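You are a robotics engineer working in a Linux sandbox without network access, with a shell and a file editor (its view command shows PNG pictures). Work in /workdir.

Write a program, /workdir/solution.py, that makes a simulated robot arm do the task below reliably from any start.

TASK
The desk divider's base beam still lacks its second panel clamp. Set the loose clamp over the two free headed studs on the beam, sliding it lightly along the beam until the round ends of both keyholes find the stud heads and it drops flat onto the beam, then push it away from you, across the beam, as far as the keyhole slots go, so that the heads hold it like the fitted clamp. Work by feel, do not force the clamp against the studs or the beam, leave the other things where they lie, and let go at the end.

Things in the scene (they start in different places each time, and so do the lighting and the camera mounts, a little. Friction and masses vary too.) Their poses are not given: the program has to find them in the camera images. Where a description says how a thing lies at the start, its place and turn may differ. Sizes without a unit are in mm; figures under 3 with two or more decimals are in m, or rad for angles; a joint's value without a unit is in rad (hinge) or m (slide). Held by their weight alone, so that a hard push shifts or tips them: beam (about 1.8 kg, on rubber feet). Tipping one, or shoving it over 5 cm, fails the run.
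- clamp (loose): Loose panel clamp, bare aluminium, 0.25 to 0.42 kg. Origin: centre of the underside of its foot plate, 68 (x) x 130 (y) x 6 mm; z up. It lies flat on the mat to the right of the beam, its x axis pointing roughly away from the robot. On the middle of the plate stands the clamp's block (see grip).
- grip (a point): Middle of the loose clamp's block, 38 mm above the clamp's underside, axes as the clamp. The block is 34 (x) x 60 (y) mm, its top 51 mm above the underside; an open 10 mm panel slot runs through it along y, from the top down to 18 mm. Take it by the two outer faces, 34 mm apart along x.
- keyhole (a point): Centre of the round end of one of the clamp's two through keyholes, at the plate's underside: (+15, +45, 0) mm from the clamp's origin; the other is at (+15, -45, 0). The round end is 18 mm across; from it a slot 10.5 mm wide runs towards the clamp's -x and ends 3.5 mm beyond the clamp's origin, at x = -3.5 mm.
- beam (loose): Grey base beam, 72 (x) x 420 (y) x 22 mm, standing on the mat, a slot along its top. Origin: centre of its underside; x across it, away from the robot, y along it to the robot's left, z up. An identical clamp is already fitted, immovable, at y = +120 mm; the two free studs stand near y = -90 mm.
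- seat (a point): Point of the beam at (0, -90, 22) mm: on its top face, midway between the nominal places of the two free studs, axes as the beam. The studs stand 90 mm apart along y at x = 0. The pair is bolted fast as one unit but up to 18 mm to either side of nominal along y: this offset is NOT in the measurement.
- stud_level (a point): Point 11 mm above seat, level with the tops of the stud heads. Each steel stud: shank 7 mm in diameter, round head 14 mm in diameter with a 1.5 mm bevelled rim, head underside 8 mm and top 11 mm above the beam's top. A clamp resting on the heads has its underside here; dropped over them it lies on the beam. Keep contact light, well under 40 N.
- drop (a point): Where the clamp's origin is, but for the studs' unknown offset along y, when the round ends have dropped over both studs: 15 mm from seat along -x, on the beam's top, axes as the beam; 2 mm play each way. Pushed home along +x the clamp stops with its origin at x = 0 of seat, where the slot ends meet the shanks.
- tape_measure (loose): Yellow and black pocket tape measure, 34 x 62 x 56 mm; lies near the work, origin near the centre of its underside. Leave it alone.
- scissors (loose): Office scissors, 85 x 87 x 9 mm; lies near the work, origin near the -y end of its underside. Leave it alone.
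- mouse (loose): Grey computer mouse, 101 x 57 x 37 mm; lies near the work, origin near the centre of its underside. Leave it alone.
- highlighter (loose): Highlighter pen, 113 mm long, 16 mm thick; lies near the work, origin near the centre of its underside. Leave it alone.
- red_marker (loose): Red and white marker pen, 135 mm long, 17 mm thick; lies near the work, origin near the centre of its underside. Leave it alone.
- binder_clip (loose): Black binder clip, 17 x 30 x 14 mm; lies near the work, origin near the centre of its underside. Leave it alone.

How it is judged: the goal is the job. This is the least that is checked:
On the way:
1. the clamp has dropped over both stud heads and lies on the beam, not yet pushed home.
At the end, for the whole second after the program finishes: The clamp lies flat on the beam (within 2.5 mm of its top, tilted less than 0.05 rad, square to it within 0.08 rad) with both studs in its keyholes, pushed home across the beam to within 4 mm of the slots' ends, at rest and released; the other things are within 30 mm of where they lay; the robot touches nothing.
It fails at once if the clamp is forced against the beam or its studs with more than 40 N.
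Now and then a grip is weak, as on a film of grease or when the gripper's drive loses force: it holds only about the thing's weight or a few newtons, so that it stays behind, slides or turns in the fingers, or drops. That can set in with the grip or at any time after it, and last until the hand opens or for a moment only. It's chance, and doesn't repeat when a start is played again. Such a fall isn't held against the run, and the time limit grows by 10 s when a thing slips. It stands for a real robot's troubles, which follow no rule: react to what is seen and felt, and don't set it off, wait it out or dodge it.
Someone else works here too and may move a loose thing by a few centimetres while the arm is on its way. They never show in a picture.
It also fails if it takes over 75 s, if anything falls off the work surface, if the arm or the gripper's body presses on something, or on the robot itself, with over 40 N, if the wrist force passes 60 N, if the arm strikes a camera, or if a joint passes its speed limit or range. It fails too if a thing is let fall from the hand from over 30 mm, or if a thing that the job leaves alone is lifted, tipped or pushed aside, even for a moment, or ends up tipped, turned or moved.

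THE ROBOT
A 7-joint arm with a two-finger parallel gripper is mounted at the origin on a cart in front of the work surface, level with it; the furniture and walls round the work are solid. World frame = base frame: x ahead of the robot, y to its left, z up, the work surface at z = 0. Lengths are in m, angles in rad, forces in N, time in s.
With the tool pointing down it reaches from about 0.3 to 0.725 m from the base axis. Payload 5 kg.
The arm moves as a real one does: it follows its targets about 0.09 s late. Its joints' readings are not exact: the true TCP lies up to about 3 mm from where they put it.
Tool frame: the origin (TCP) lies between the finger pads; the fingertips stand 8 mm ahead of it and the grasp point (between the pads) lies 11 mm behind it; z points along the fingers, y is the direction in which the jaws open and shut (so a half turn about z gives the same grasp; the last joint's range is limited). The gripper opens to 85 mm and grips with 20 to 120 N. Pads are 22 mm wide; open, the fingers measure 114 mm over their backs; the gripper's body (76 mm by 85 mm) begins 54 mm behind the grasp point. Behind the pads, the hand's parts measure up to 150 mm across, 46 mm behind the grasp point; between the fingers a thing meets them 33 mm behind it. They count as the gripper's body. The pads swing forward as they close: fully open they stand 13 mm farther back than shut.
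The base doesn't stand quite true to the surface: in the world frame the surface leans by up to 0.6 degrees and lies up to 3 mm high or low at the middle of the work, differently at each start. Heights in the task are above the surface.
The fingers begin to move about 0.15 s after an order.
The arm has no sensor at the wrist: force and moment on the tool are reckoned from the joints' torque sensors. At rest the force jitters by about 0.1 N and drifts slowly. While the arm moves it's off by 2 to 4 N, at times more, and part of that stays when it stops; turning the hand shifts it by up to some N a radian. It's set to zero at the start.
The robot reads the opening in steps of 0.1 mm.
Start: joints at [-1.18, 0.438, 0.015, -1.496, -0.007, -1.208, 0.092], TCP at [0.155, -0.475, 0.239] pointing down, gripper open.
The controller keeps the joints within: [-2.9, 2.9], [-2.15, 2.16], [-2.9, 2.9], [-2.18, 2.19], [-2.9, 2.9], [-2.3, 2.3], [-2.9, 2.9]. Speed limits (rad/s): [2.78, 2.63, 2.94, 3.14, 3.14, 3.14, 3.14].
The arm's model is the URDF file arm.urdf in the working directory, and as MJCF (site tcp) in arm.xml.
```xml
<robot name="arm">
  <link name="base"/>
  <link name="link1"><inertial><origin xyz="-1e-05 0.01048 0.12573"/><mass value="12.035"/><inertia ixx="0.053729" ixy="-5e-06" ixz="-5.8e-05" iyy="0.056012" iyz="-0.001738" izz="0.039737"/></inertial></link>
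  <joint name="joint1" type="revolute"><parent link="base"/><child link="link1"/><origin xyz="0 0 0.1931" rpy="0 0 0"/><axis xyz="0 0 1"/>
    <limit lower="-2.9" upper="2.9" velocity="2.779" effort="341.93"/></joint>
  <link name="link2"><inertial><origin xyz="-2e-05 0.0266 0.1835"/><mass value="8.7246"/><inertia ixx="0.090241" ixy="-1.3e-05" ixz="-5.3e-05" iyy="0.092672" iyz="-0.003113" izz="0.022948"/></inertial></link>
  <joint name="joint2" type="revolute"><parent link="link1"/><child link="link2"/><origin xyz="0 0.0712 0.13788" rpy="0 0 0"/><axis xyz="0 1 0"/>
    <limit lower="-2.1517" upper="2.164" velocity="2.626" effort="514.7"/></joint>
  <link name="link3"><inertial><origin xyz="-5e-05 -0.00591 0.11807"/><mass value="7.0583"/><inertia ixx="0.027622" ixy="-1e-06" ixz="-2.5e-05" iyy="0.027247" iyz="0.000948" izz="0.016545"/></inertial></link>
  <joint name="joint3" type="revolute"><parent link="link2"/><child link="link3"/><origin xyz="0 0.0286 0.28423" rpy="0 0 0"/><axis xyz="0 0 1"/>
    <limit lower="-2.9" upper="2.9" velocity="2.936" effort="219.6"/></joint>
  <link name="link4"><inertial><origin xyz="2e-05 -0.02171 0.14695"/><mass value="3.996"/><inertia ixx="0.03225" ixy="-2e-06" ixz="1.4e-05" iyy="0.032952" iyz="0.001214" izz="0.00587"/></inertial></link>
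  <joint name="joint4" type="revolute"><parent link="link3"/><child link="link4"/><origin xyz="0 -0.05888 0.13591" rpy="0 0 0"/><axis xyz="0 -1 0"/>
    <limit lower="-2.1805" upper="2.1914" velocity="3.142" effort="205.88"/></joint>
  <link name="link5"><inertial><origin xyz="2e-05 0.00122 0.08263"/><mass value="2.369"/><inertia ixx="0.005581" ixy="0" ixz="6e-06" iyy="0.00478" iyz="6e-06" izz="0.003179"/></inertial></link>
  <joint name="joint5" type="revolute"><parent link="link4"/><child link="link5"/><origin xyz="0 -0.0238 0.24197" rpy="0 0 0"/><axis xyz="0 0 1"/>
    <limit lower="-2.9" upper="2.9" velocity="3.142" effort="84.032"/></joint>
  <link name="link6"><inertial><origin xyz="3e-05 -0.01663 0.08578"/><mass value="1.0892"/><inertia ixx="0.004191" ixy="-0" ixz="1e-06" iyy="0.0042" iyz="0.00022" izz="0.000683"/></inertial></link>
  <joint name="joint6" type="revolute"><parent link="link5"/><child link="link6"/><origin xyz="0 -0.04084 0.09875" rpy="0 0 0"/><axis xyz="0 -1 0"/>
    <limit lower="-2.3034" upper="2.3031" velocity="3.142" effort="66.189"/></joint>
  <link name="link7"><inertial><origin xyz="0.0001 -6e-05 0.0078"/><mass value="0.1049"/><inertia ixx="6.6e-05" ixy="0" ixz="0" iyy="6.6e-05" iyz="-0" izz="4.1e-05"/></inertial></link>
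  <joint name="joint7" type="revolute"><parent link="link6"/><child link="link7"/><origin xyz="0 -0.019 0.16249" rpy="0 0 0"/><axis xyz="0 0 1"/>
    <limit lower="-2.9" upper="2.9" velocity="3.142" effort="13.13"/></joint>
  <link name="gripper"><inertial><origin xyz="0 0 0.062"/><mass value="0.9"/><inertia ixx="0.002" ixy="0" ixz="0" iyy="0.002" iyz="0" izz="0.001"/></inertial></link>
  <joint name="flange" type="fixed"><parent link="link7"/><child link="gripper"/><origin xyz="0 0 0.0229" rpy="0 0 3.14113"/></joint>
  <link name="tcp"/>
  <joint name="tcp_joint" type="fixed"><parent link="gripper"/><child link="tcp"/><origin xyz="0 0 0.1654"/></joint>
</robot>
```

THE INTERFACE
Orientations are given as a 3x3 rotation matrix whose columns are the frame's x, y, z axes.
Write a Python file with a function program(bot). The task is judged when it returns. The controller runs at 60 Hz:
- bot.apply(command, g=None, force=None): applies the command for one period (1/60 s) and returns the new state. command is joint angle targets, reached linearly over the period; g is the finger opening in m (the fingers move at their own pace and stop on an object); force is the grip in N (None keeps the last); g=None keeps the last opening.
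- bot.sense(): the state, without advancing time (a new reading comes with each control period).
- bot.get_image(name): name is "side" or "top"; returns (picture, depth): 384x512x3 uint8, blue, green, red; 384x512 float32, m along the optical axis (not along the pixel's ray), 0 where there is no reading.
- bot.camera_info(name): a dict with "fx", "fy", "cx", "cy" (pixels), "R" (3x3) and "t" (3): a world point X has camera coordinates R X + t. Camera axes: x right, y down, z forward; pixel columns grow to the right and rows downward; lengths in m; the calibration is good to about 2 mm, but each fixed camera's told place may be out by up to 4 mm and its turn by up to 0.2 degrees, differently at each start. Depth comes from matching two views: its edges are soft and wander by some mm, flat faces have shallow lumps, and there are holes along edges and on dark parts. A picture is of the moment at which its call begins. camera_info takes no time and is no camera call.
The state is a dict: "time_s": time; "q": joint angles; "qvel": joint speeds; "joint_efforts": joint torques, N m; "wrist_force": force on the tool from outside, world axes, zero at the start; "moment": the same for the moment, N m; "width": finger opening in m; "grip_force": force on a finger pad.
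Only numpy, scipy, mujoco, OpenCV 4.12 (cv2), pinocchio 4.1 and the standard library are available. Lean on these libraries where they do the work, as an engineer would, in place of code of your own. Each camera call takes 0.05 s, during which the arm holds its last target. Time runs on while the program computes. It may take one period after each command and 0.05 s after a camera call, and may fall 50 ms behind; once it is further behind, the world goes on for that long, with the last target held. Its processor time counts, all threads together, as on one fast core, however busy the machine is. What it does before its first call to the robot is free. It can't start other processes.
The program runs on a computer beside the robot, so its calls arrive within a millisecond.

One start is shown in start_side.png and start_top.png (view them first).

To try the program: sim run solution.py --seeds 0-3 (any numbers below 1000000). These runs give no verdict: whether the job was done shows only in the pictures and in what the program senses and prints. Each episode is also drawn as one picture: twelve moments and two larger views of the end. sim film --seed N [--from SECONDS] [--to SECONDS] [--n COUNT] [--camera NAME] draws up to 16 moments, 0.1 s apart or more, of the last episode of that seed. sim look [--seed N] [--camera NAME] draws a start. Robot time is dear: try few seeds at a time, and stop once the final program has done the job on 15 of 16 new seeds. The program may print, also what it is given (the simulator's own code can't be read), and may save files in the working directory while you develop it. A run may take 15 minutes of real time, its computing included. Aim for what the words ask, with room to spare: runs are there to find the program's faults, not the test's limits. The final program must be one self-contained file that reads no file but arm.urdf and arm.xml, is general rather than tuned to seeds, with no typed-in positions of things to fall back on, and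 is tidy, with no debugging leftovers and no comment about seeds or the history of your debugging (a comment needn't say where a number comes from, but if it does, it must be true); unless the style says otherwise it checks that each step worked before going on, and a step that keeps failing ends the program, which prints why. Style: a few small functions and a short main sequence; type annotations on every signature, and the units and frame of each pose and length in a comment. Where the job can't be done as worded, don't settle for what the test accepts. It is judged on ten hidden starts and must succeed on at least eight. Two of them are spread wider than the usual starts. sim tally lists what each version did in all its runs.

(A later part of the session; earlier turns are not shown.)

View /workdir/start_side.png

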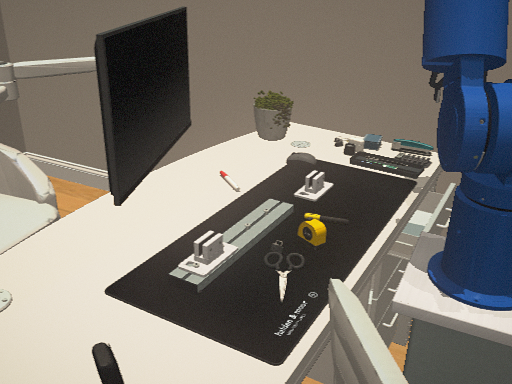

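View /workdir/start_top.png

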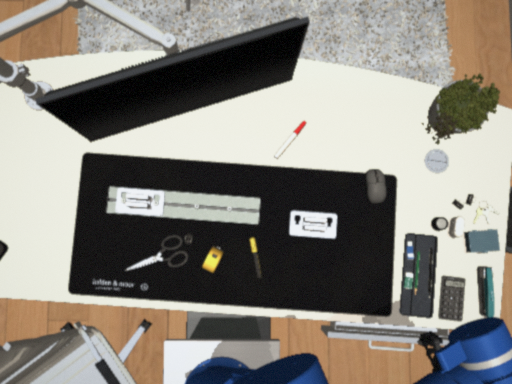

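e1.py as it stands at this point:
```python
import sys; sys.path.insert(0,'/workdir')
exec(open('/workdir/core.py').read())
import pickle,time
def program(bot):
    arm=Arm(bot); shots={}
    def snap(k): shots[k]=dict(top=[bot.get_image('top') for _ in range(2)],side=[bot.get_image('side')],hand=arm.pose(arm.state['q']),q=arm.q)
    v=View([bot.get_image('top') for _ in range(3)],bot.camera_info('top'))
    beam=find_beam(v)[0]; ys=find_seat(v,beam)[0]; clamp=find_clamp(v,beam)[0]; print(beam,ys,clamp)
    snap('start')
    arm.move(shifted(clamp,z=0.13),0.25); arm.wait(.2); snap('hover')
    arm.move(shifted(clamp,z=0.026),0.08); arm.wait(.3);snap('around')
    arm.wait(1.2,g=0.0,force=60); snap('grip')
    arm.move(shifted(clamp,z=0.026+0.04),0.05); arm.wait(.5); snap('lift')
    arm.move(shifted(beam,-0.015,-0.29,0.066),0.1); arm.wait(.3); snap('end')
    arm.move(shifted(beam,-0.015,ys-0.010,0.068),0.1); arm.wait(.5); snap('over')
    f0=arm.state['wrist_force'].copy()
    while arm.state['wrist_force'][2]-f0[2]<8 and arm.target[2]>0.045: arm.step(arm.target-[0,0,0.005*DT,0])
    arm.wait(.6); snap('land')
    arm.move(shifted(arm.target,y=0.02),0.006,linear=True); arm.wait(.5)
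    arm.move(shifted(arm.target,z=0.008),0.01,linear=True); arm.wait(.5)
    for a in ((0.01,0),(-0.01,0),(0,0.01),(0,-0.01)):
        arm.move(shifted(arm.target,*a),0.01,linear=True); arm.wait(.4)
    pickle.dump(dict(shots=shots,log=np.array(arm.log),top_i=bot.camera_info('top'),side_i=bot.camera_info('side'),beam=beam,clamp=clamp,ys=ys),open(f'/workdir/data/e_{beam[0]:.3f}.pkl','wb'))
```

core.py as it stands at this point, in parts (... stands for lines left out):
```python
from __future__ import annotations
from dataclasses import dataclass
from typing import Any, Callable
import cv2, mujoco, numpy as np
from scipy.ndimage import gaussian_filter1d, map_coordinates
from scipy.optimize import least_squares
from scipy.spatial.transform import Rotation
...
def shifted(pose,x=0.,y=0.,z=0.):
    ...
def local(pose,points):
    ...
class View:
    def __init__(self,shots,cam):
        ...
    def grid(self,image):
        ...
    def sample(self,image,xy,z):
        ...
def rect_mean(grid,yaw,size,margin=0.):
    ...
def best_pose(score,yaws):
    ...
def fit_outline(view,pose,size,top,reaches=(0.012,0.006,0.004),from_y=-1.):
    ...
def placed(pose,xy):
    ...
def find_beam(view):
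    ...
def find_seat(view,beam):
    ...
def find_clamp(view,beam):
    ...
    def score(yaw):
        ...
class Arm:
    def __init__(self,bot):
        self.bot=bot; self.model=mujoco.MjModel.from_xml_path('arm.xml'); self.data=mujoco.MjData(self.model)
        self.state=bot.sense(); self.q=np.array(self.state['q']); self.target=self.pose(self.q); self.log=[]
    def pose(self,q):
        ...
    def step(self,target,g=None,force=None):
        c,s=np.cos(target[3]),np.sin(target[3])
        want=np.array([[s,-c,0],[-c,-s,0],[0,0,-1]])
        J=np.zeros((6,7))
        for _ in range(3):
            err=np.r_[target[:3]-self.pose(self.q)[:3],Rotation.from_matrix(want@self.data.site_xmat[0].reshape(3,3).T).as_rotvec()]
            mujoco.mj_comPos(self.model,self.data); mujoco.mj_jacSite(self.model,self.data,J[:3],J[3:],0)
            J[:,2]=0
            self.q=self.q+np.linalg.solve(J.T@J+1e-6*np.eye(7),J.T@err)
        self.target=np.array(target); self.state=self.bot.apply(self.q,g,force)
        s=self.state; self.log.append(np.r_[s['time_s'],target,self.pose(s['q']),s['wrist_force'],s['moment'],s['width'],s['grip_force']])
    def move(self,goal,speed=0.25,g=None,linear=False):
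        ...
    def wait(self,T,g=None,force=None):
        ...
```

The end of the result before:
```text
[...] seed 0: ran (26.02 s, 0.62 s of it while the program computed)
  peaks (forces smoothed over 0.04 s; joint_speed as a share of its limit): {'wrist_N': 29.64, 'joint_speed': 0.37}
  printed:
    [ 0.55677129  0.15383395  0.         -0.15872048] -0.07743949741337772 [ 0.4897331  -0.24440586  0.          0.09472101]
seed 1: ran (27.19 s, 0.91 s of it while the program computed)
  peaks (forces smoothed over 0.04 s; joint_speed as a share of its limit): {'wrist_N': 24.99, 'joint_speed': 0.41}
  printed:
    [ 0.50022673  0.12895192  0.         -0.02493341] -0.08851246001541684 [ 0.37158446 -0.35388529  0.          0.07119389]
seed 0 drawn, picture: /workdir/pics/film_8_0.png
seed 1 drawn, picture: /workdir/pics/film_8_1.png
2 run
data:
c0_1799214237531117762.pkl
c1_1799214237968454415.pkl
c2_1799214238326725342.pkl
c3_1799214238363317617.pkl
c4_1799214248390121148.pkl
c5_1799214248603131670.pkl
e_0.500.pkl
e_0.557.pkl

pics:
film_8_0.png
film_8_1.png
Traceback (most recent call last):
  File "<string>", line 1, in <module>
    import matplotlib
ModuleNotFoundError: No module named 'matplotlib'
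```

```bash
cd /workdir; cat > plot.py <<'E'
import numpy as np,cv2
def plot(t,series,fn,W=1800,H=190):
    ims=[]
    for name,ys in series:
        ys=np.atleast_2d(ys.T); im=np.full((H,W,3),255,'u1'); lo,hi=ys.min(),ys.max()+1e-9
        for s in range(int(t[0])+1,int(t[-1])+1):
            x=int((s-t[0])/(t[-1]-t[0])*W); cv2.line(im,(x,0),(x,H),(220,220,220)); cv2.putText(im,str(s),(x,H-3),0,.4,(0,0,0))
        z=int(H-5-(0-lo)/(hi-lo)*(H-10)); cv2.line(im,(0,z),(W,z),(150,150,150))
        for y,c in zip(ys,[(0,0,255),(0,160,0),(255,0,0),(0,0,0)]):
            cv2.polylines(im,[np.c_[(t-t[0])/(t[-1]-t[0])*W,H-5-(y-lo)/(hi-lo)*(H-10)].astype('i4')],False,c)
        cv2.putText(im,f'{name} [{lo:.4g},{hi:.4g}]',(5,15),0,.55,(0,0,0)); cv2.line(im,(0,H-1),(W,H-1),(0,0,0)); ims.append(im)
    cv2.imwrite(fn,np.vstack(ims))
E
cat > v3.py <<'E'
import pickle,glob,numpy as np,cv2
from plot import plot
rows=[]
for i,f in enumerate(sorted(glob.glob('data/e_*'))):
    d=pickle.load(open(f,'rb')); L=d['log']; t=L[:,0]
    plot(t,[('tgt vel',np.gradient(L[:,1:4],axis=0).clip(-.0005,.0005)*60),('err mm',((L[:,5:8]-L[:,1:4])*1e3).clip(-2,2)),('z',L[:,[3,7]].clip(0,.08)),('F',L[:,9:12].clip(-12,12)),('Fz',L[:,11]),('M',L[:,12:15]),('w',L[:,15]),('gf',L[:,16])],f'p{i}.png')
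    ks=['hover','grip','lift','end','over']
    rows.append(np.hstack([cv2.resize(d['shots'][k]['top'][0][0][130:300,180:400],(396,306),interpolation=cv2.INTER_CUBIC) for k in ks]))
    rows.append(np.hstack([cv2.resize(d['shots'][k]['side'][0][0][100:270,180:400],(396,306),interpolation=cv2.INTER_CUBIC) for k in ks]))
cv2.imwrite('a.png',np.vstack(rows))
E
python3 v3.py
```

View /workdir/a.png

View /workdir/p0.png

View /workdir/p1.png

View /workdir/pics/film_8_0.png

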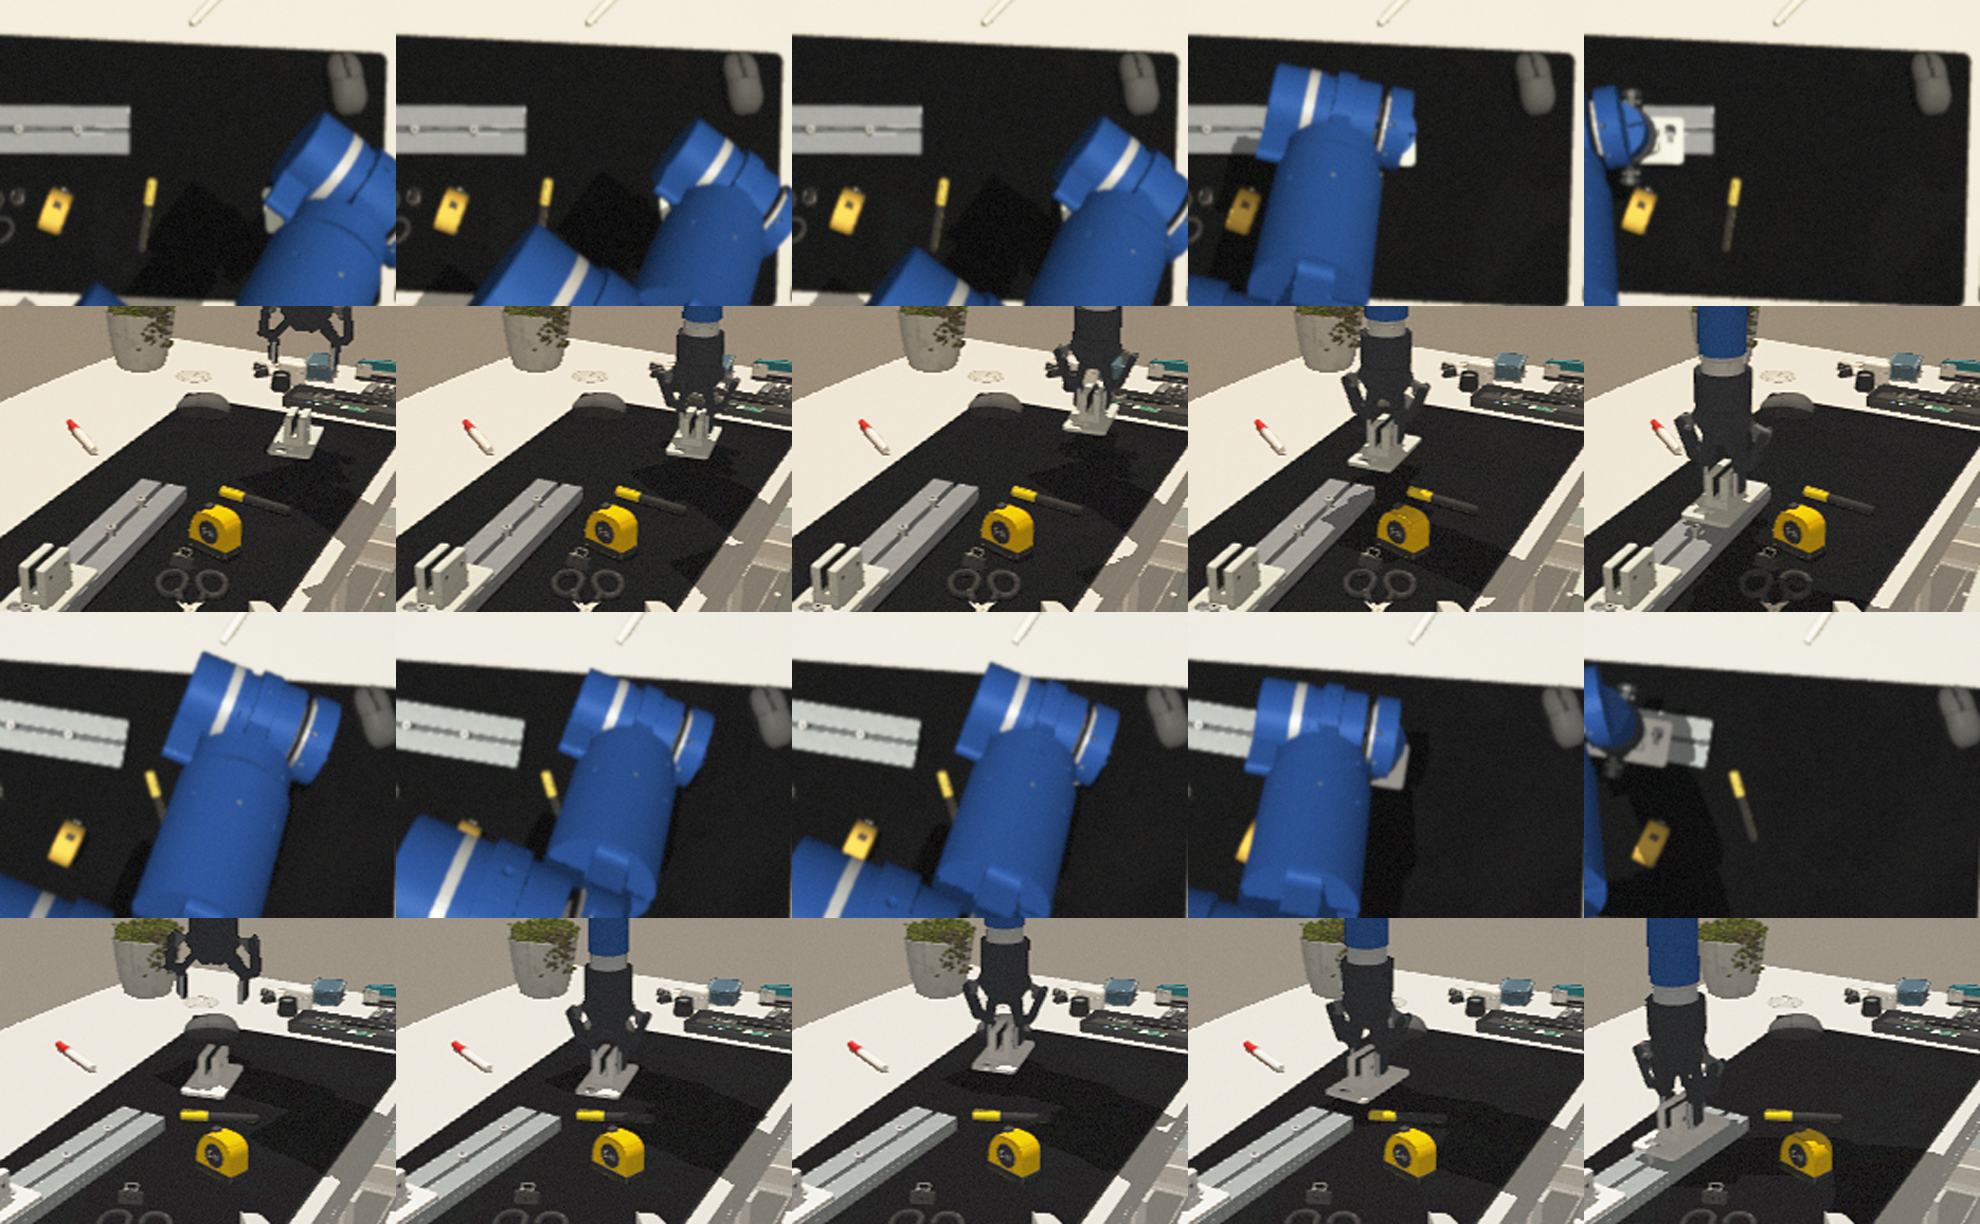

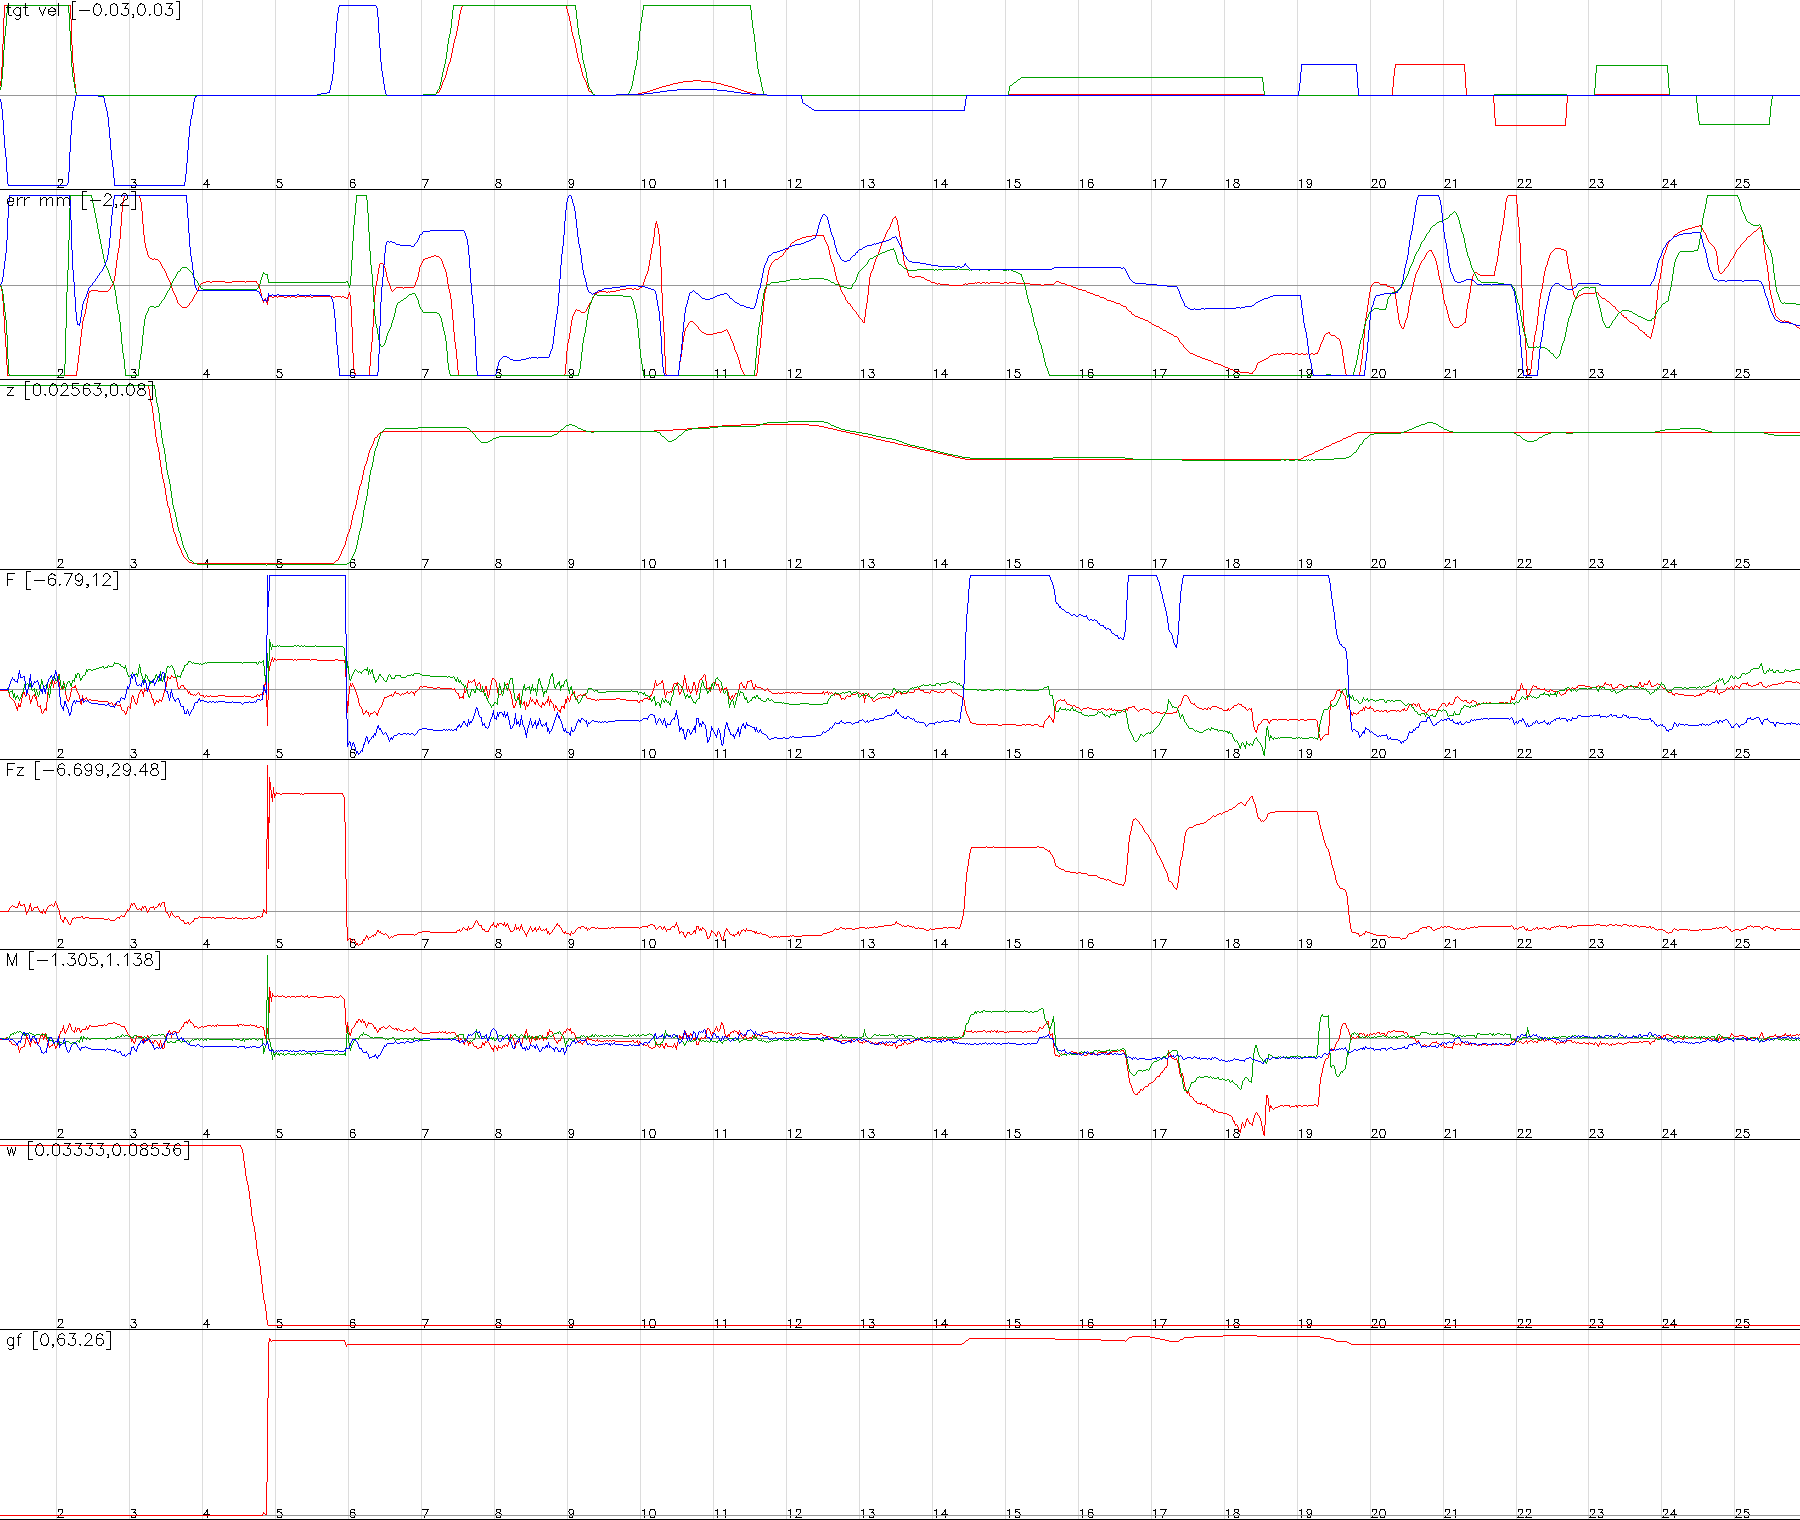

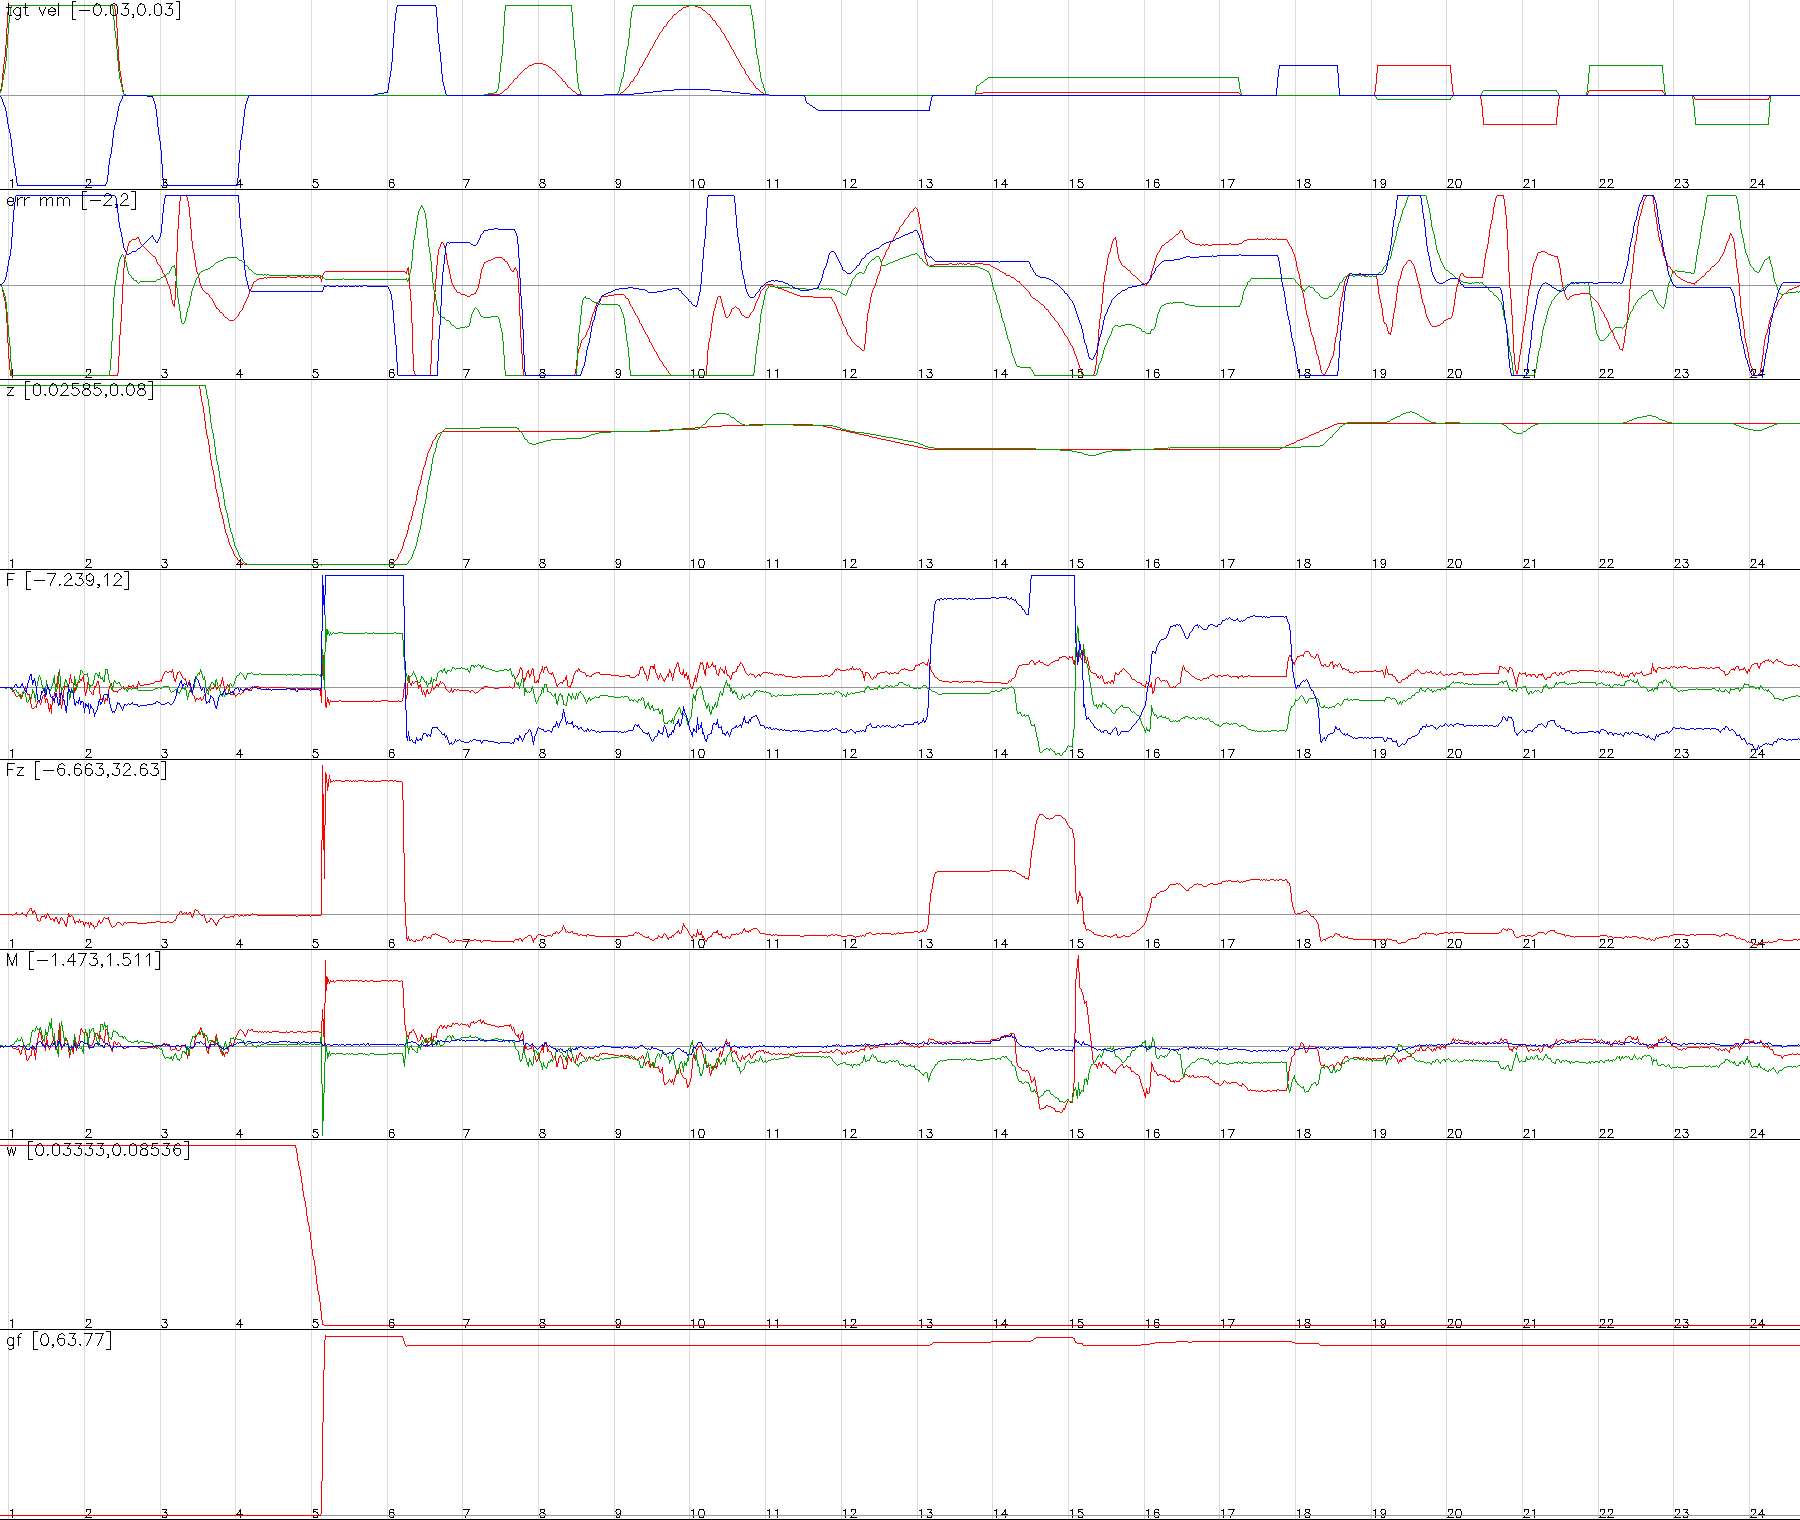

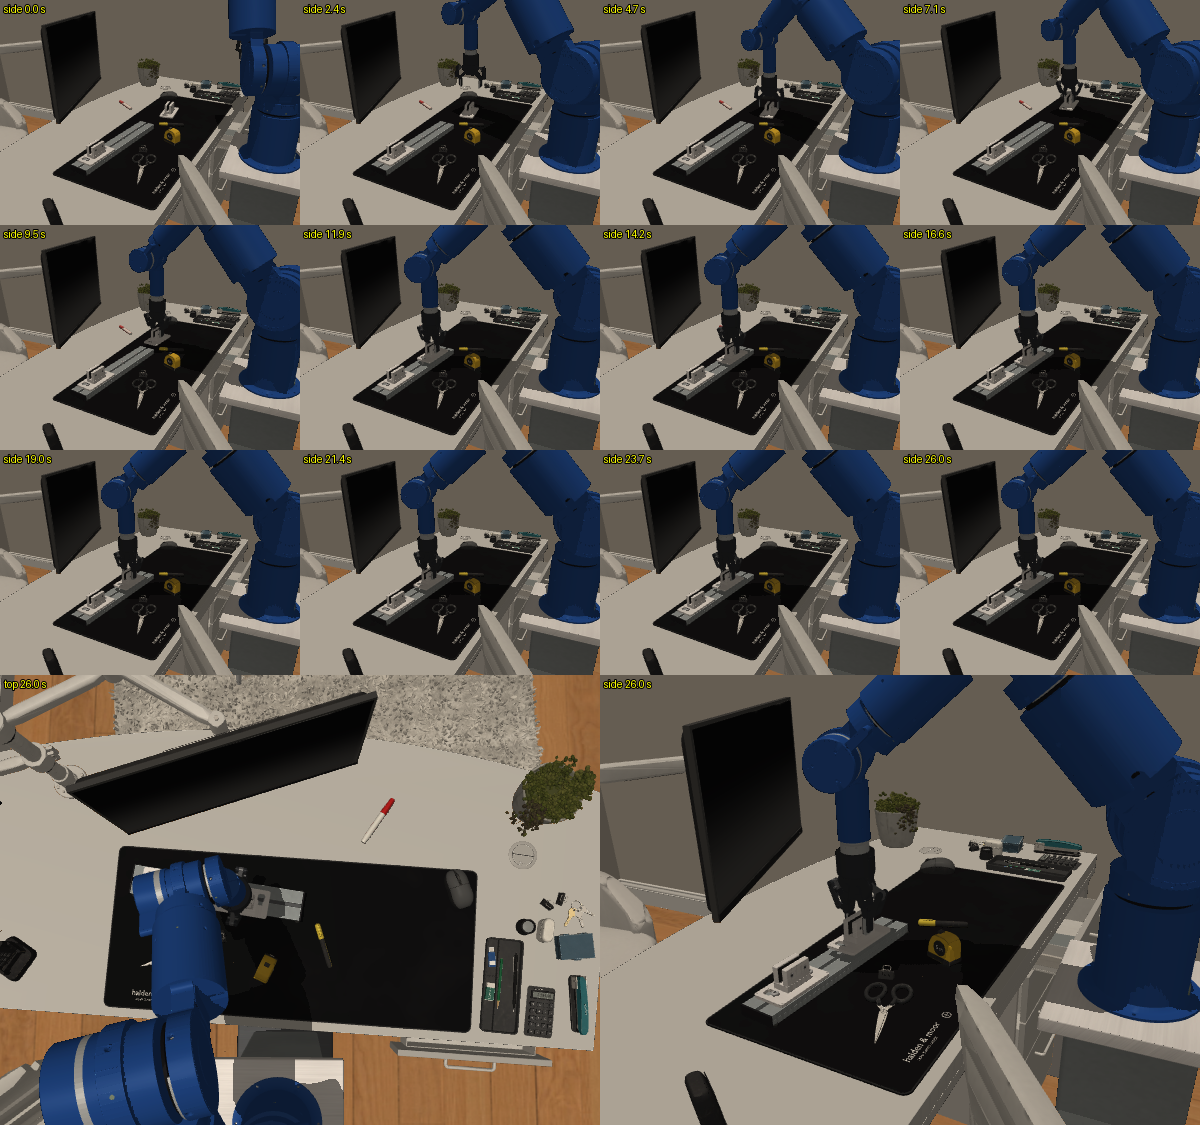

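```bash
cd /workdir; cat > e2.py <<'E'
exec(open('/workdir/core.py').read())
import pickle,time
def program(bot):
    arm=Arm(bot)
    arm.move(np.array([0.52,0.0,0.16,0]),0.3); arm.wait(.5)
    L=[]; q0=arm.q.copy()
    def go(d):
        s=bot.apply(q0+d); L.append(np.r_[s['time_s'],q0+d,s['q'],s['qvel'],s['joint_efforts']])
    d=0
    for v,T in ((.01,1.2),(-.01,1.5),(0,.5),(.03,.7),(-.03,.7),(0,.5),(-.003,1),(.003,2),(0,.5)):
        for _ in range(int(T*60)): d+=v/60; go(d)
    for st in (.002,.002,-.002,-.004,.008,-.008):
        d+=st
        for _ in range(50): go(d)
    np.save('/workdir/data/j.npy',np.array(L))
E
sim run e2.py --seeds 2; cat > v4.py <<'E'
import numpy as np
from plot import plot
L=np.load('data/j.npy'); t=L[:,0]
plot(t,[(f'q{j+1} mrad',(L[:,[1+j,8+j]]-L[0,1+j])*1e3) for j in (0,1,2,3,4,5,6)],'p0.png',H=220)
E
python3 v4.py
```

View /workdir/p0.png

```text
seed 2: ran (17.4 s)
  peaks (forces smoothed over 0.04 s; joint_speed as a share of its limit): {'wrist_N': 1.04, 'joint_speed': 0.52}
seed 2 drawn, picture: /workdir/pics/film_9_2.png
1 run
```

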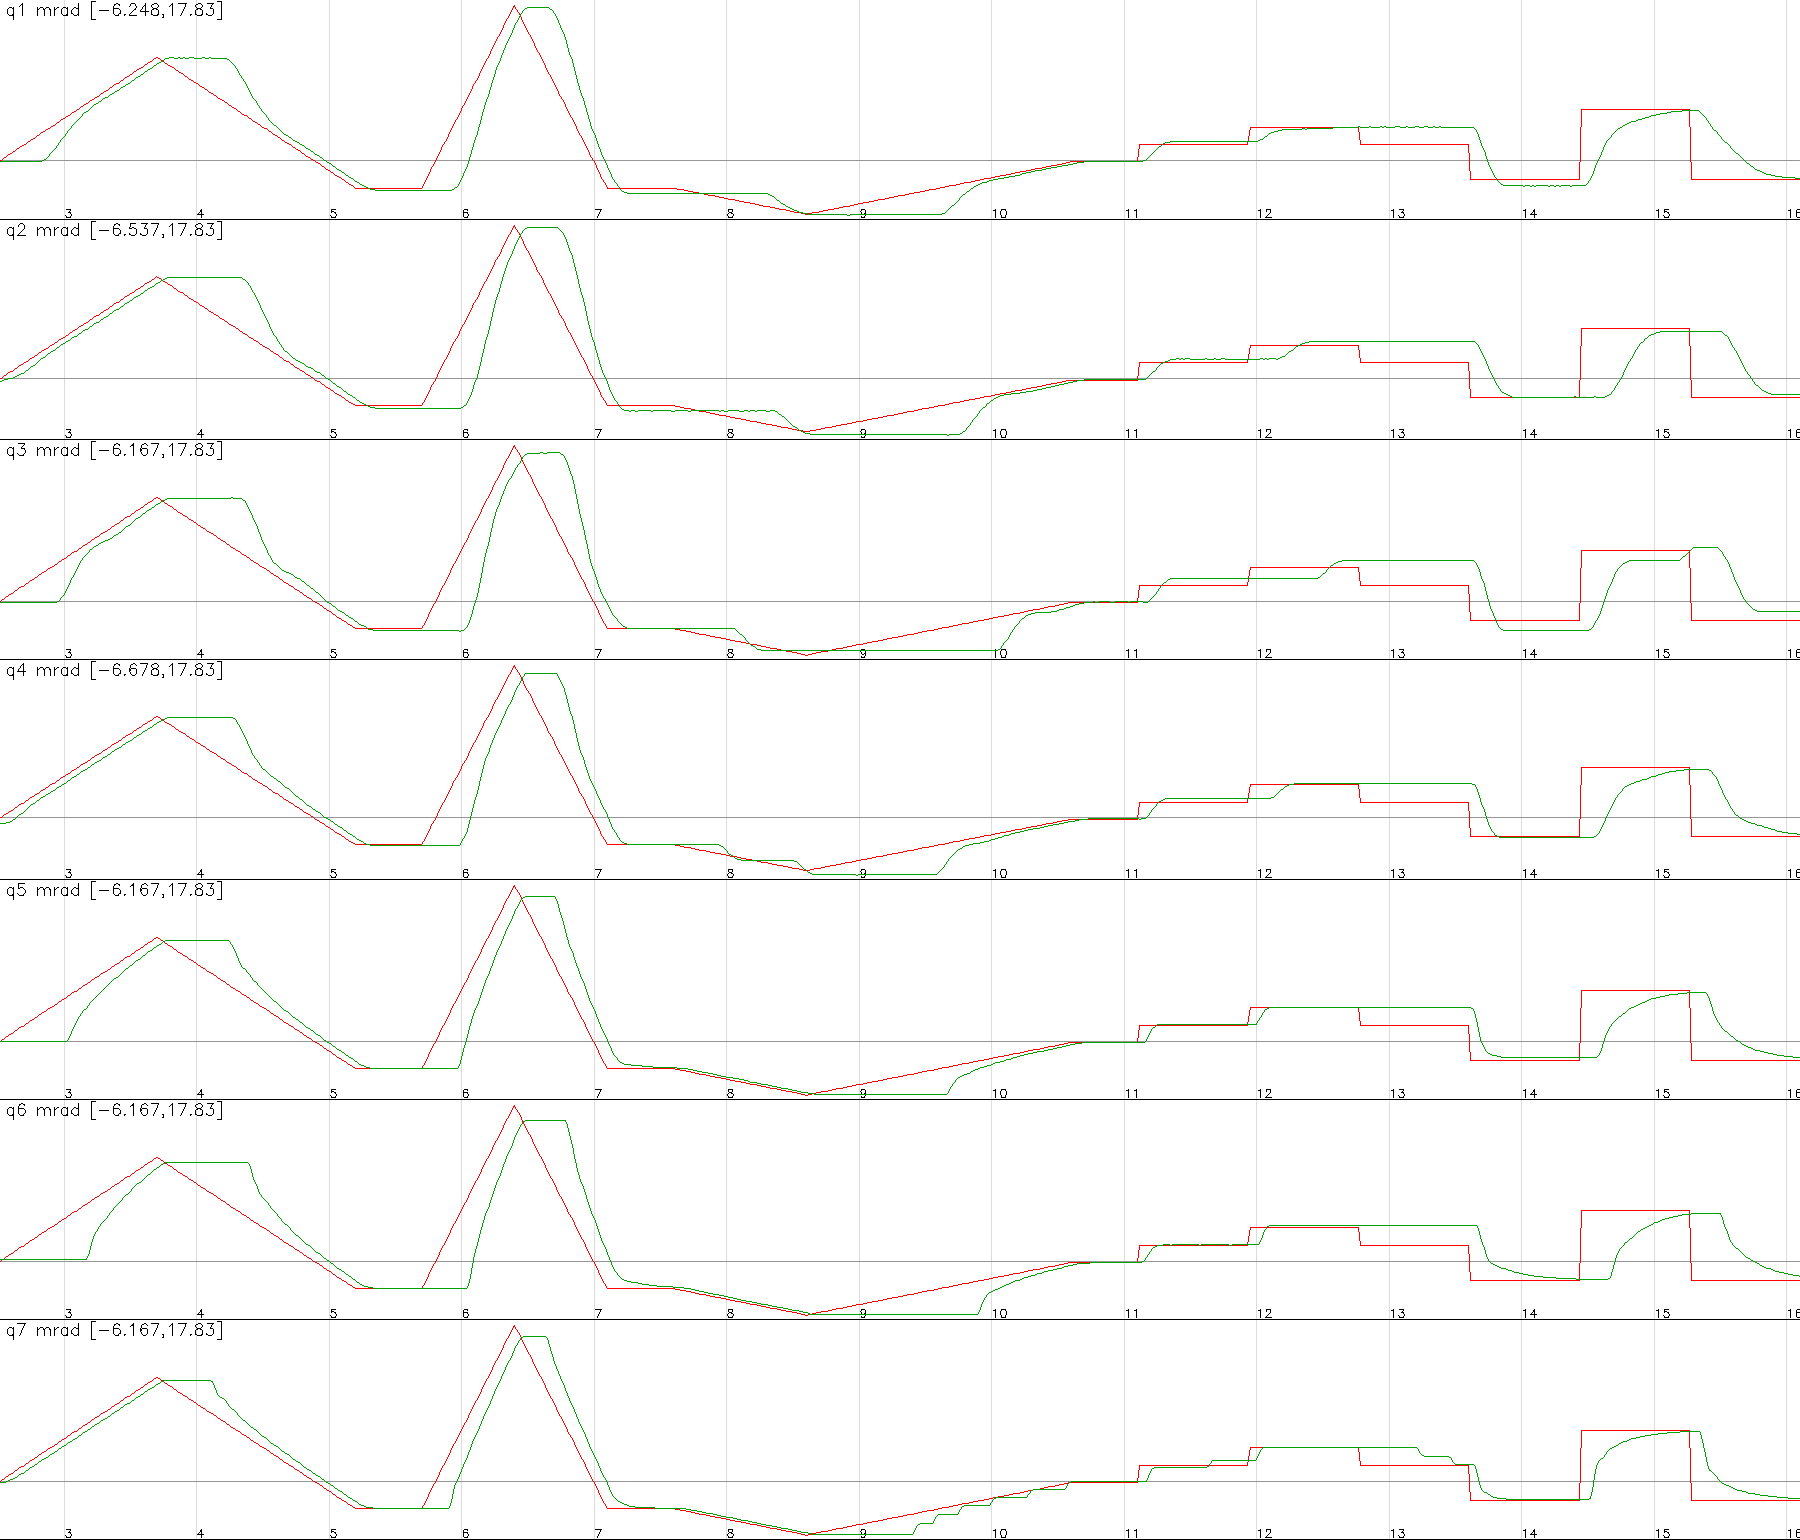

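```bash
cd /workdir; python3 - <<'E'
s=open('core.py').read()
s=s.replace("self.log=[]","self.log=[]; self.lean=np.zeros(7); self.learnt=np.zeros(7); self.A=np.zeros(7)")
s=s.replace("        J=np.zeros((6,7))\n","        J=np.zeros((6,7)); before=self.q\n")
s=s.replace("self.target=np.array(target); self.state=self.bot.apply(self.q,g,force)","""self.lean=np.clip(self.lean+(self.q-before)/1e-4,-1,1); self.learnt+=(self.lean-self.learnt)*DT/0.25
        self.target=np.array(target); self.state=self.bot.apply(self.q+self.A*(self.lean-self.learnt),g,force)""")
open('core.py','w').write(s)
E
cat > e2.py <<'E'
exec(open('/workdir/core.py').read())
import pickle,time
def program(bot):
    arm=Arm(bot)
    arm.move(np.array([0.52,0.04,0.13,0]),0.3); arm.wait(.3)
    L=[]; q0=arm.q.copy()
    def go(d):
        s=bot.apply(q0+d); L.append(np.r_[s['time_s'],q0+d,s['q'],s['qvel'],s['joint_efforts']])
    d=0
    for v,T in ((.02,.9),(-.02,.9),(.007,1.3),(-.007,1.3)):
        for _ in range(int(T*60)): d+=v/60; go(d)
    arm.A=np.array([4.2,5.6,0,4.7,4.2,6.4,2.5])*1e-3*.8; arm.log=[]
    for a in ((0.006,0,0),(-0.006,0,0),(0,0.006,0),(0,-0.006,0),(0,0,.006),(0,0,-.006)):
        arm.move(shifted(arm.target,*a),0.006,linear=True); arm.wait(.3)
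    pickle.dump((np.array(L),np.array(arm.log)),open(f'/workdir/data/j{time.time_ns()}.pkl','wb'))
E
sim run e2.py --seeds 3-5; cat > v4.py <<'E'
import numpy as np,pickle,glob
from plot import plot
np.set_printoptions(precision=1,suppress=True)
S=[]
for f in sorted(glob.glob('data/j*.pkl')):
    L,C=pickle.load(open(f,'rb'))
    for i0,sg in ((54,-1),(108,1),(186,-1)):
        out=[]
        for j in range(7):
            e=np.roll(L[:,1+j],5)-L[:,8+j]; u=e+np.cumsum(e)/60/.25
            out.append((u[i0+40 if i0<100 else i0+65]-u[i0-2])*1e3*sg/2)
        print(np.array(out))
    S+=[('err',(C[5:,5:8]-C[:-5,1:4])*1e3)]
S+=[('tgt',C[5:,1:4]-C[0,1:4])]
plot(C[5:,0],S,'p0.png',H=220)
E
python3 v4.py
```

View /workdir/p0.png

```text
seed 3: ran (15.9 s)
  peaks (forces smoothed over 0.04 s; joint_speed as a share of its limit): {'wrist_N': 0.99, 'joint_speed': 0.52}
seed 4: ran (15.9 s)
  peaks (forces smoothed over 0.04 s; joint_speed as a share of its limit): {'wrist_N': 0.99, 'joint_speed': 0.52}
seed 5: ran (15.9 s)
  peaks (forces smoothed over 0.04 s; joint_speed as a share of its limit): {'wrist_N': 0.98, 'joint_speed': 0.52}
seed 3 drawn, picture: /workdir/pics/film_12_3.png
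seed 4 drawn, picture: /workdir/pics/film_12_4.png
seed 5 drawn, picture: /workdir/pics/film_12_5.png
3 run
[3.8 5.7 4.9 4.1 3.5 5.3 2. ]
[3.6 5.1 5.1 4.4 3.6 5.4 2. ]
[3.7 5.3 5.  4.3 3.6 5.4 2.1]
[3.8 5.7 4.9 4.1 3.5 5.3 2. ]
[3.6 5.1 5.1 4.4 3.6 5.4 2. ]
[3.7 5.3 5.  4.3 3.6 5.3 2.1]
[3.8 5.7 4.9 4.1 3.5 5.3 2. ]
[3.6 5.1 5.  4.4 3.6 5.4 2. ]
[3.7 5.3 5.  4.3 3.6 5.3 2.1]
```

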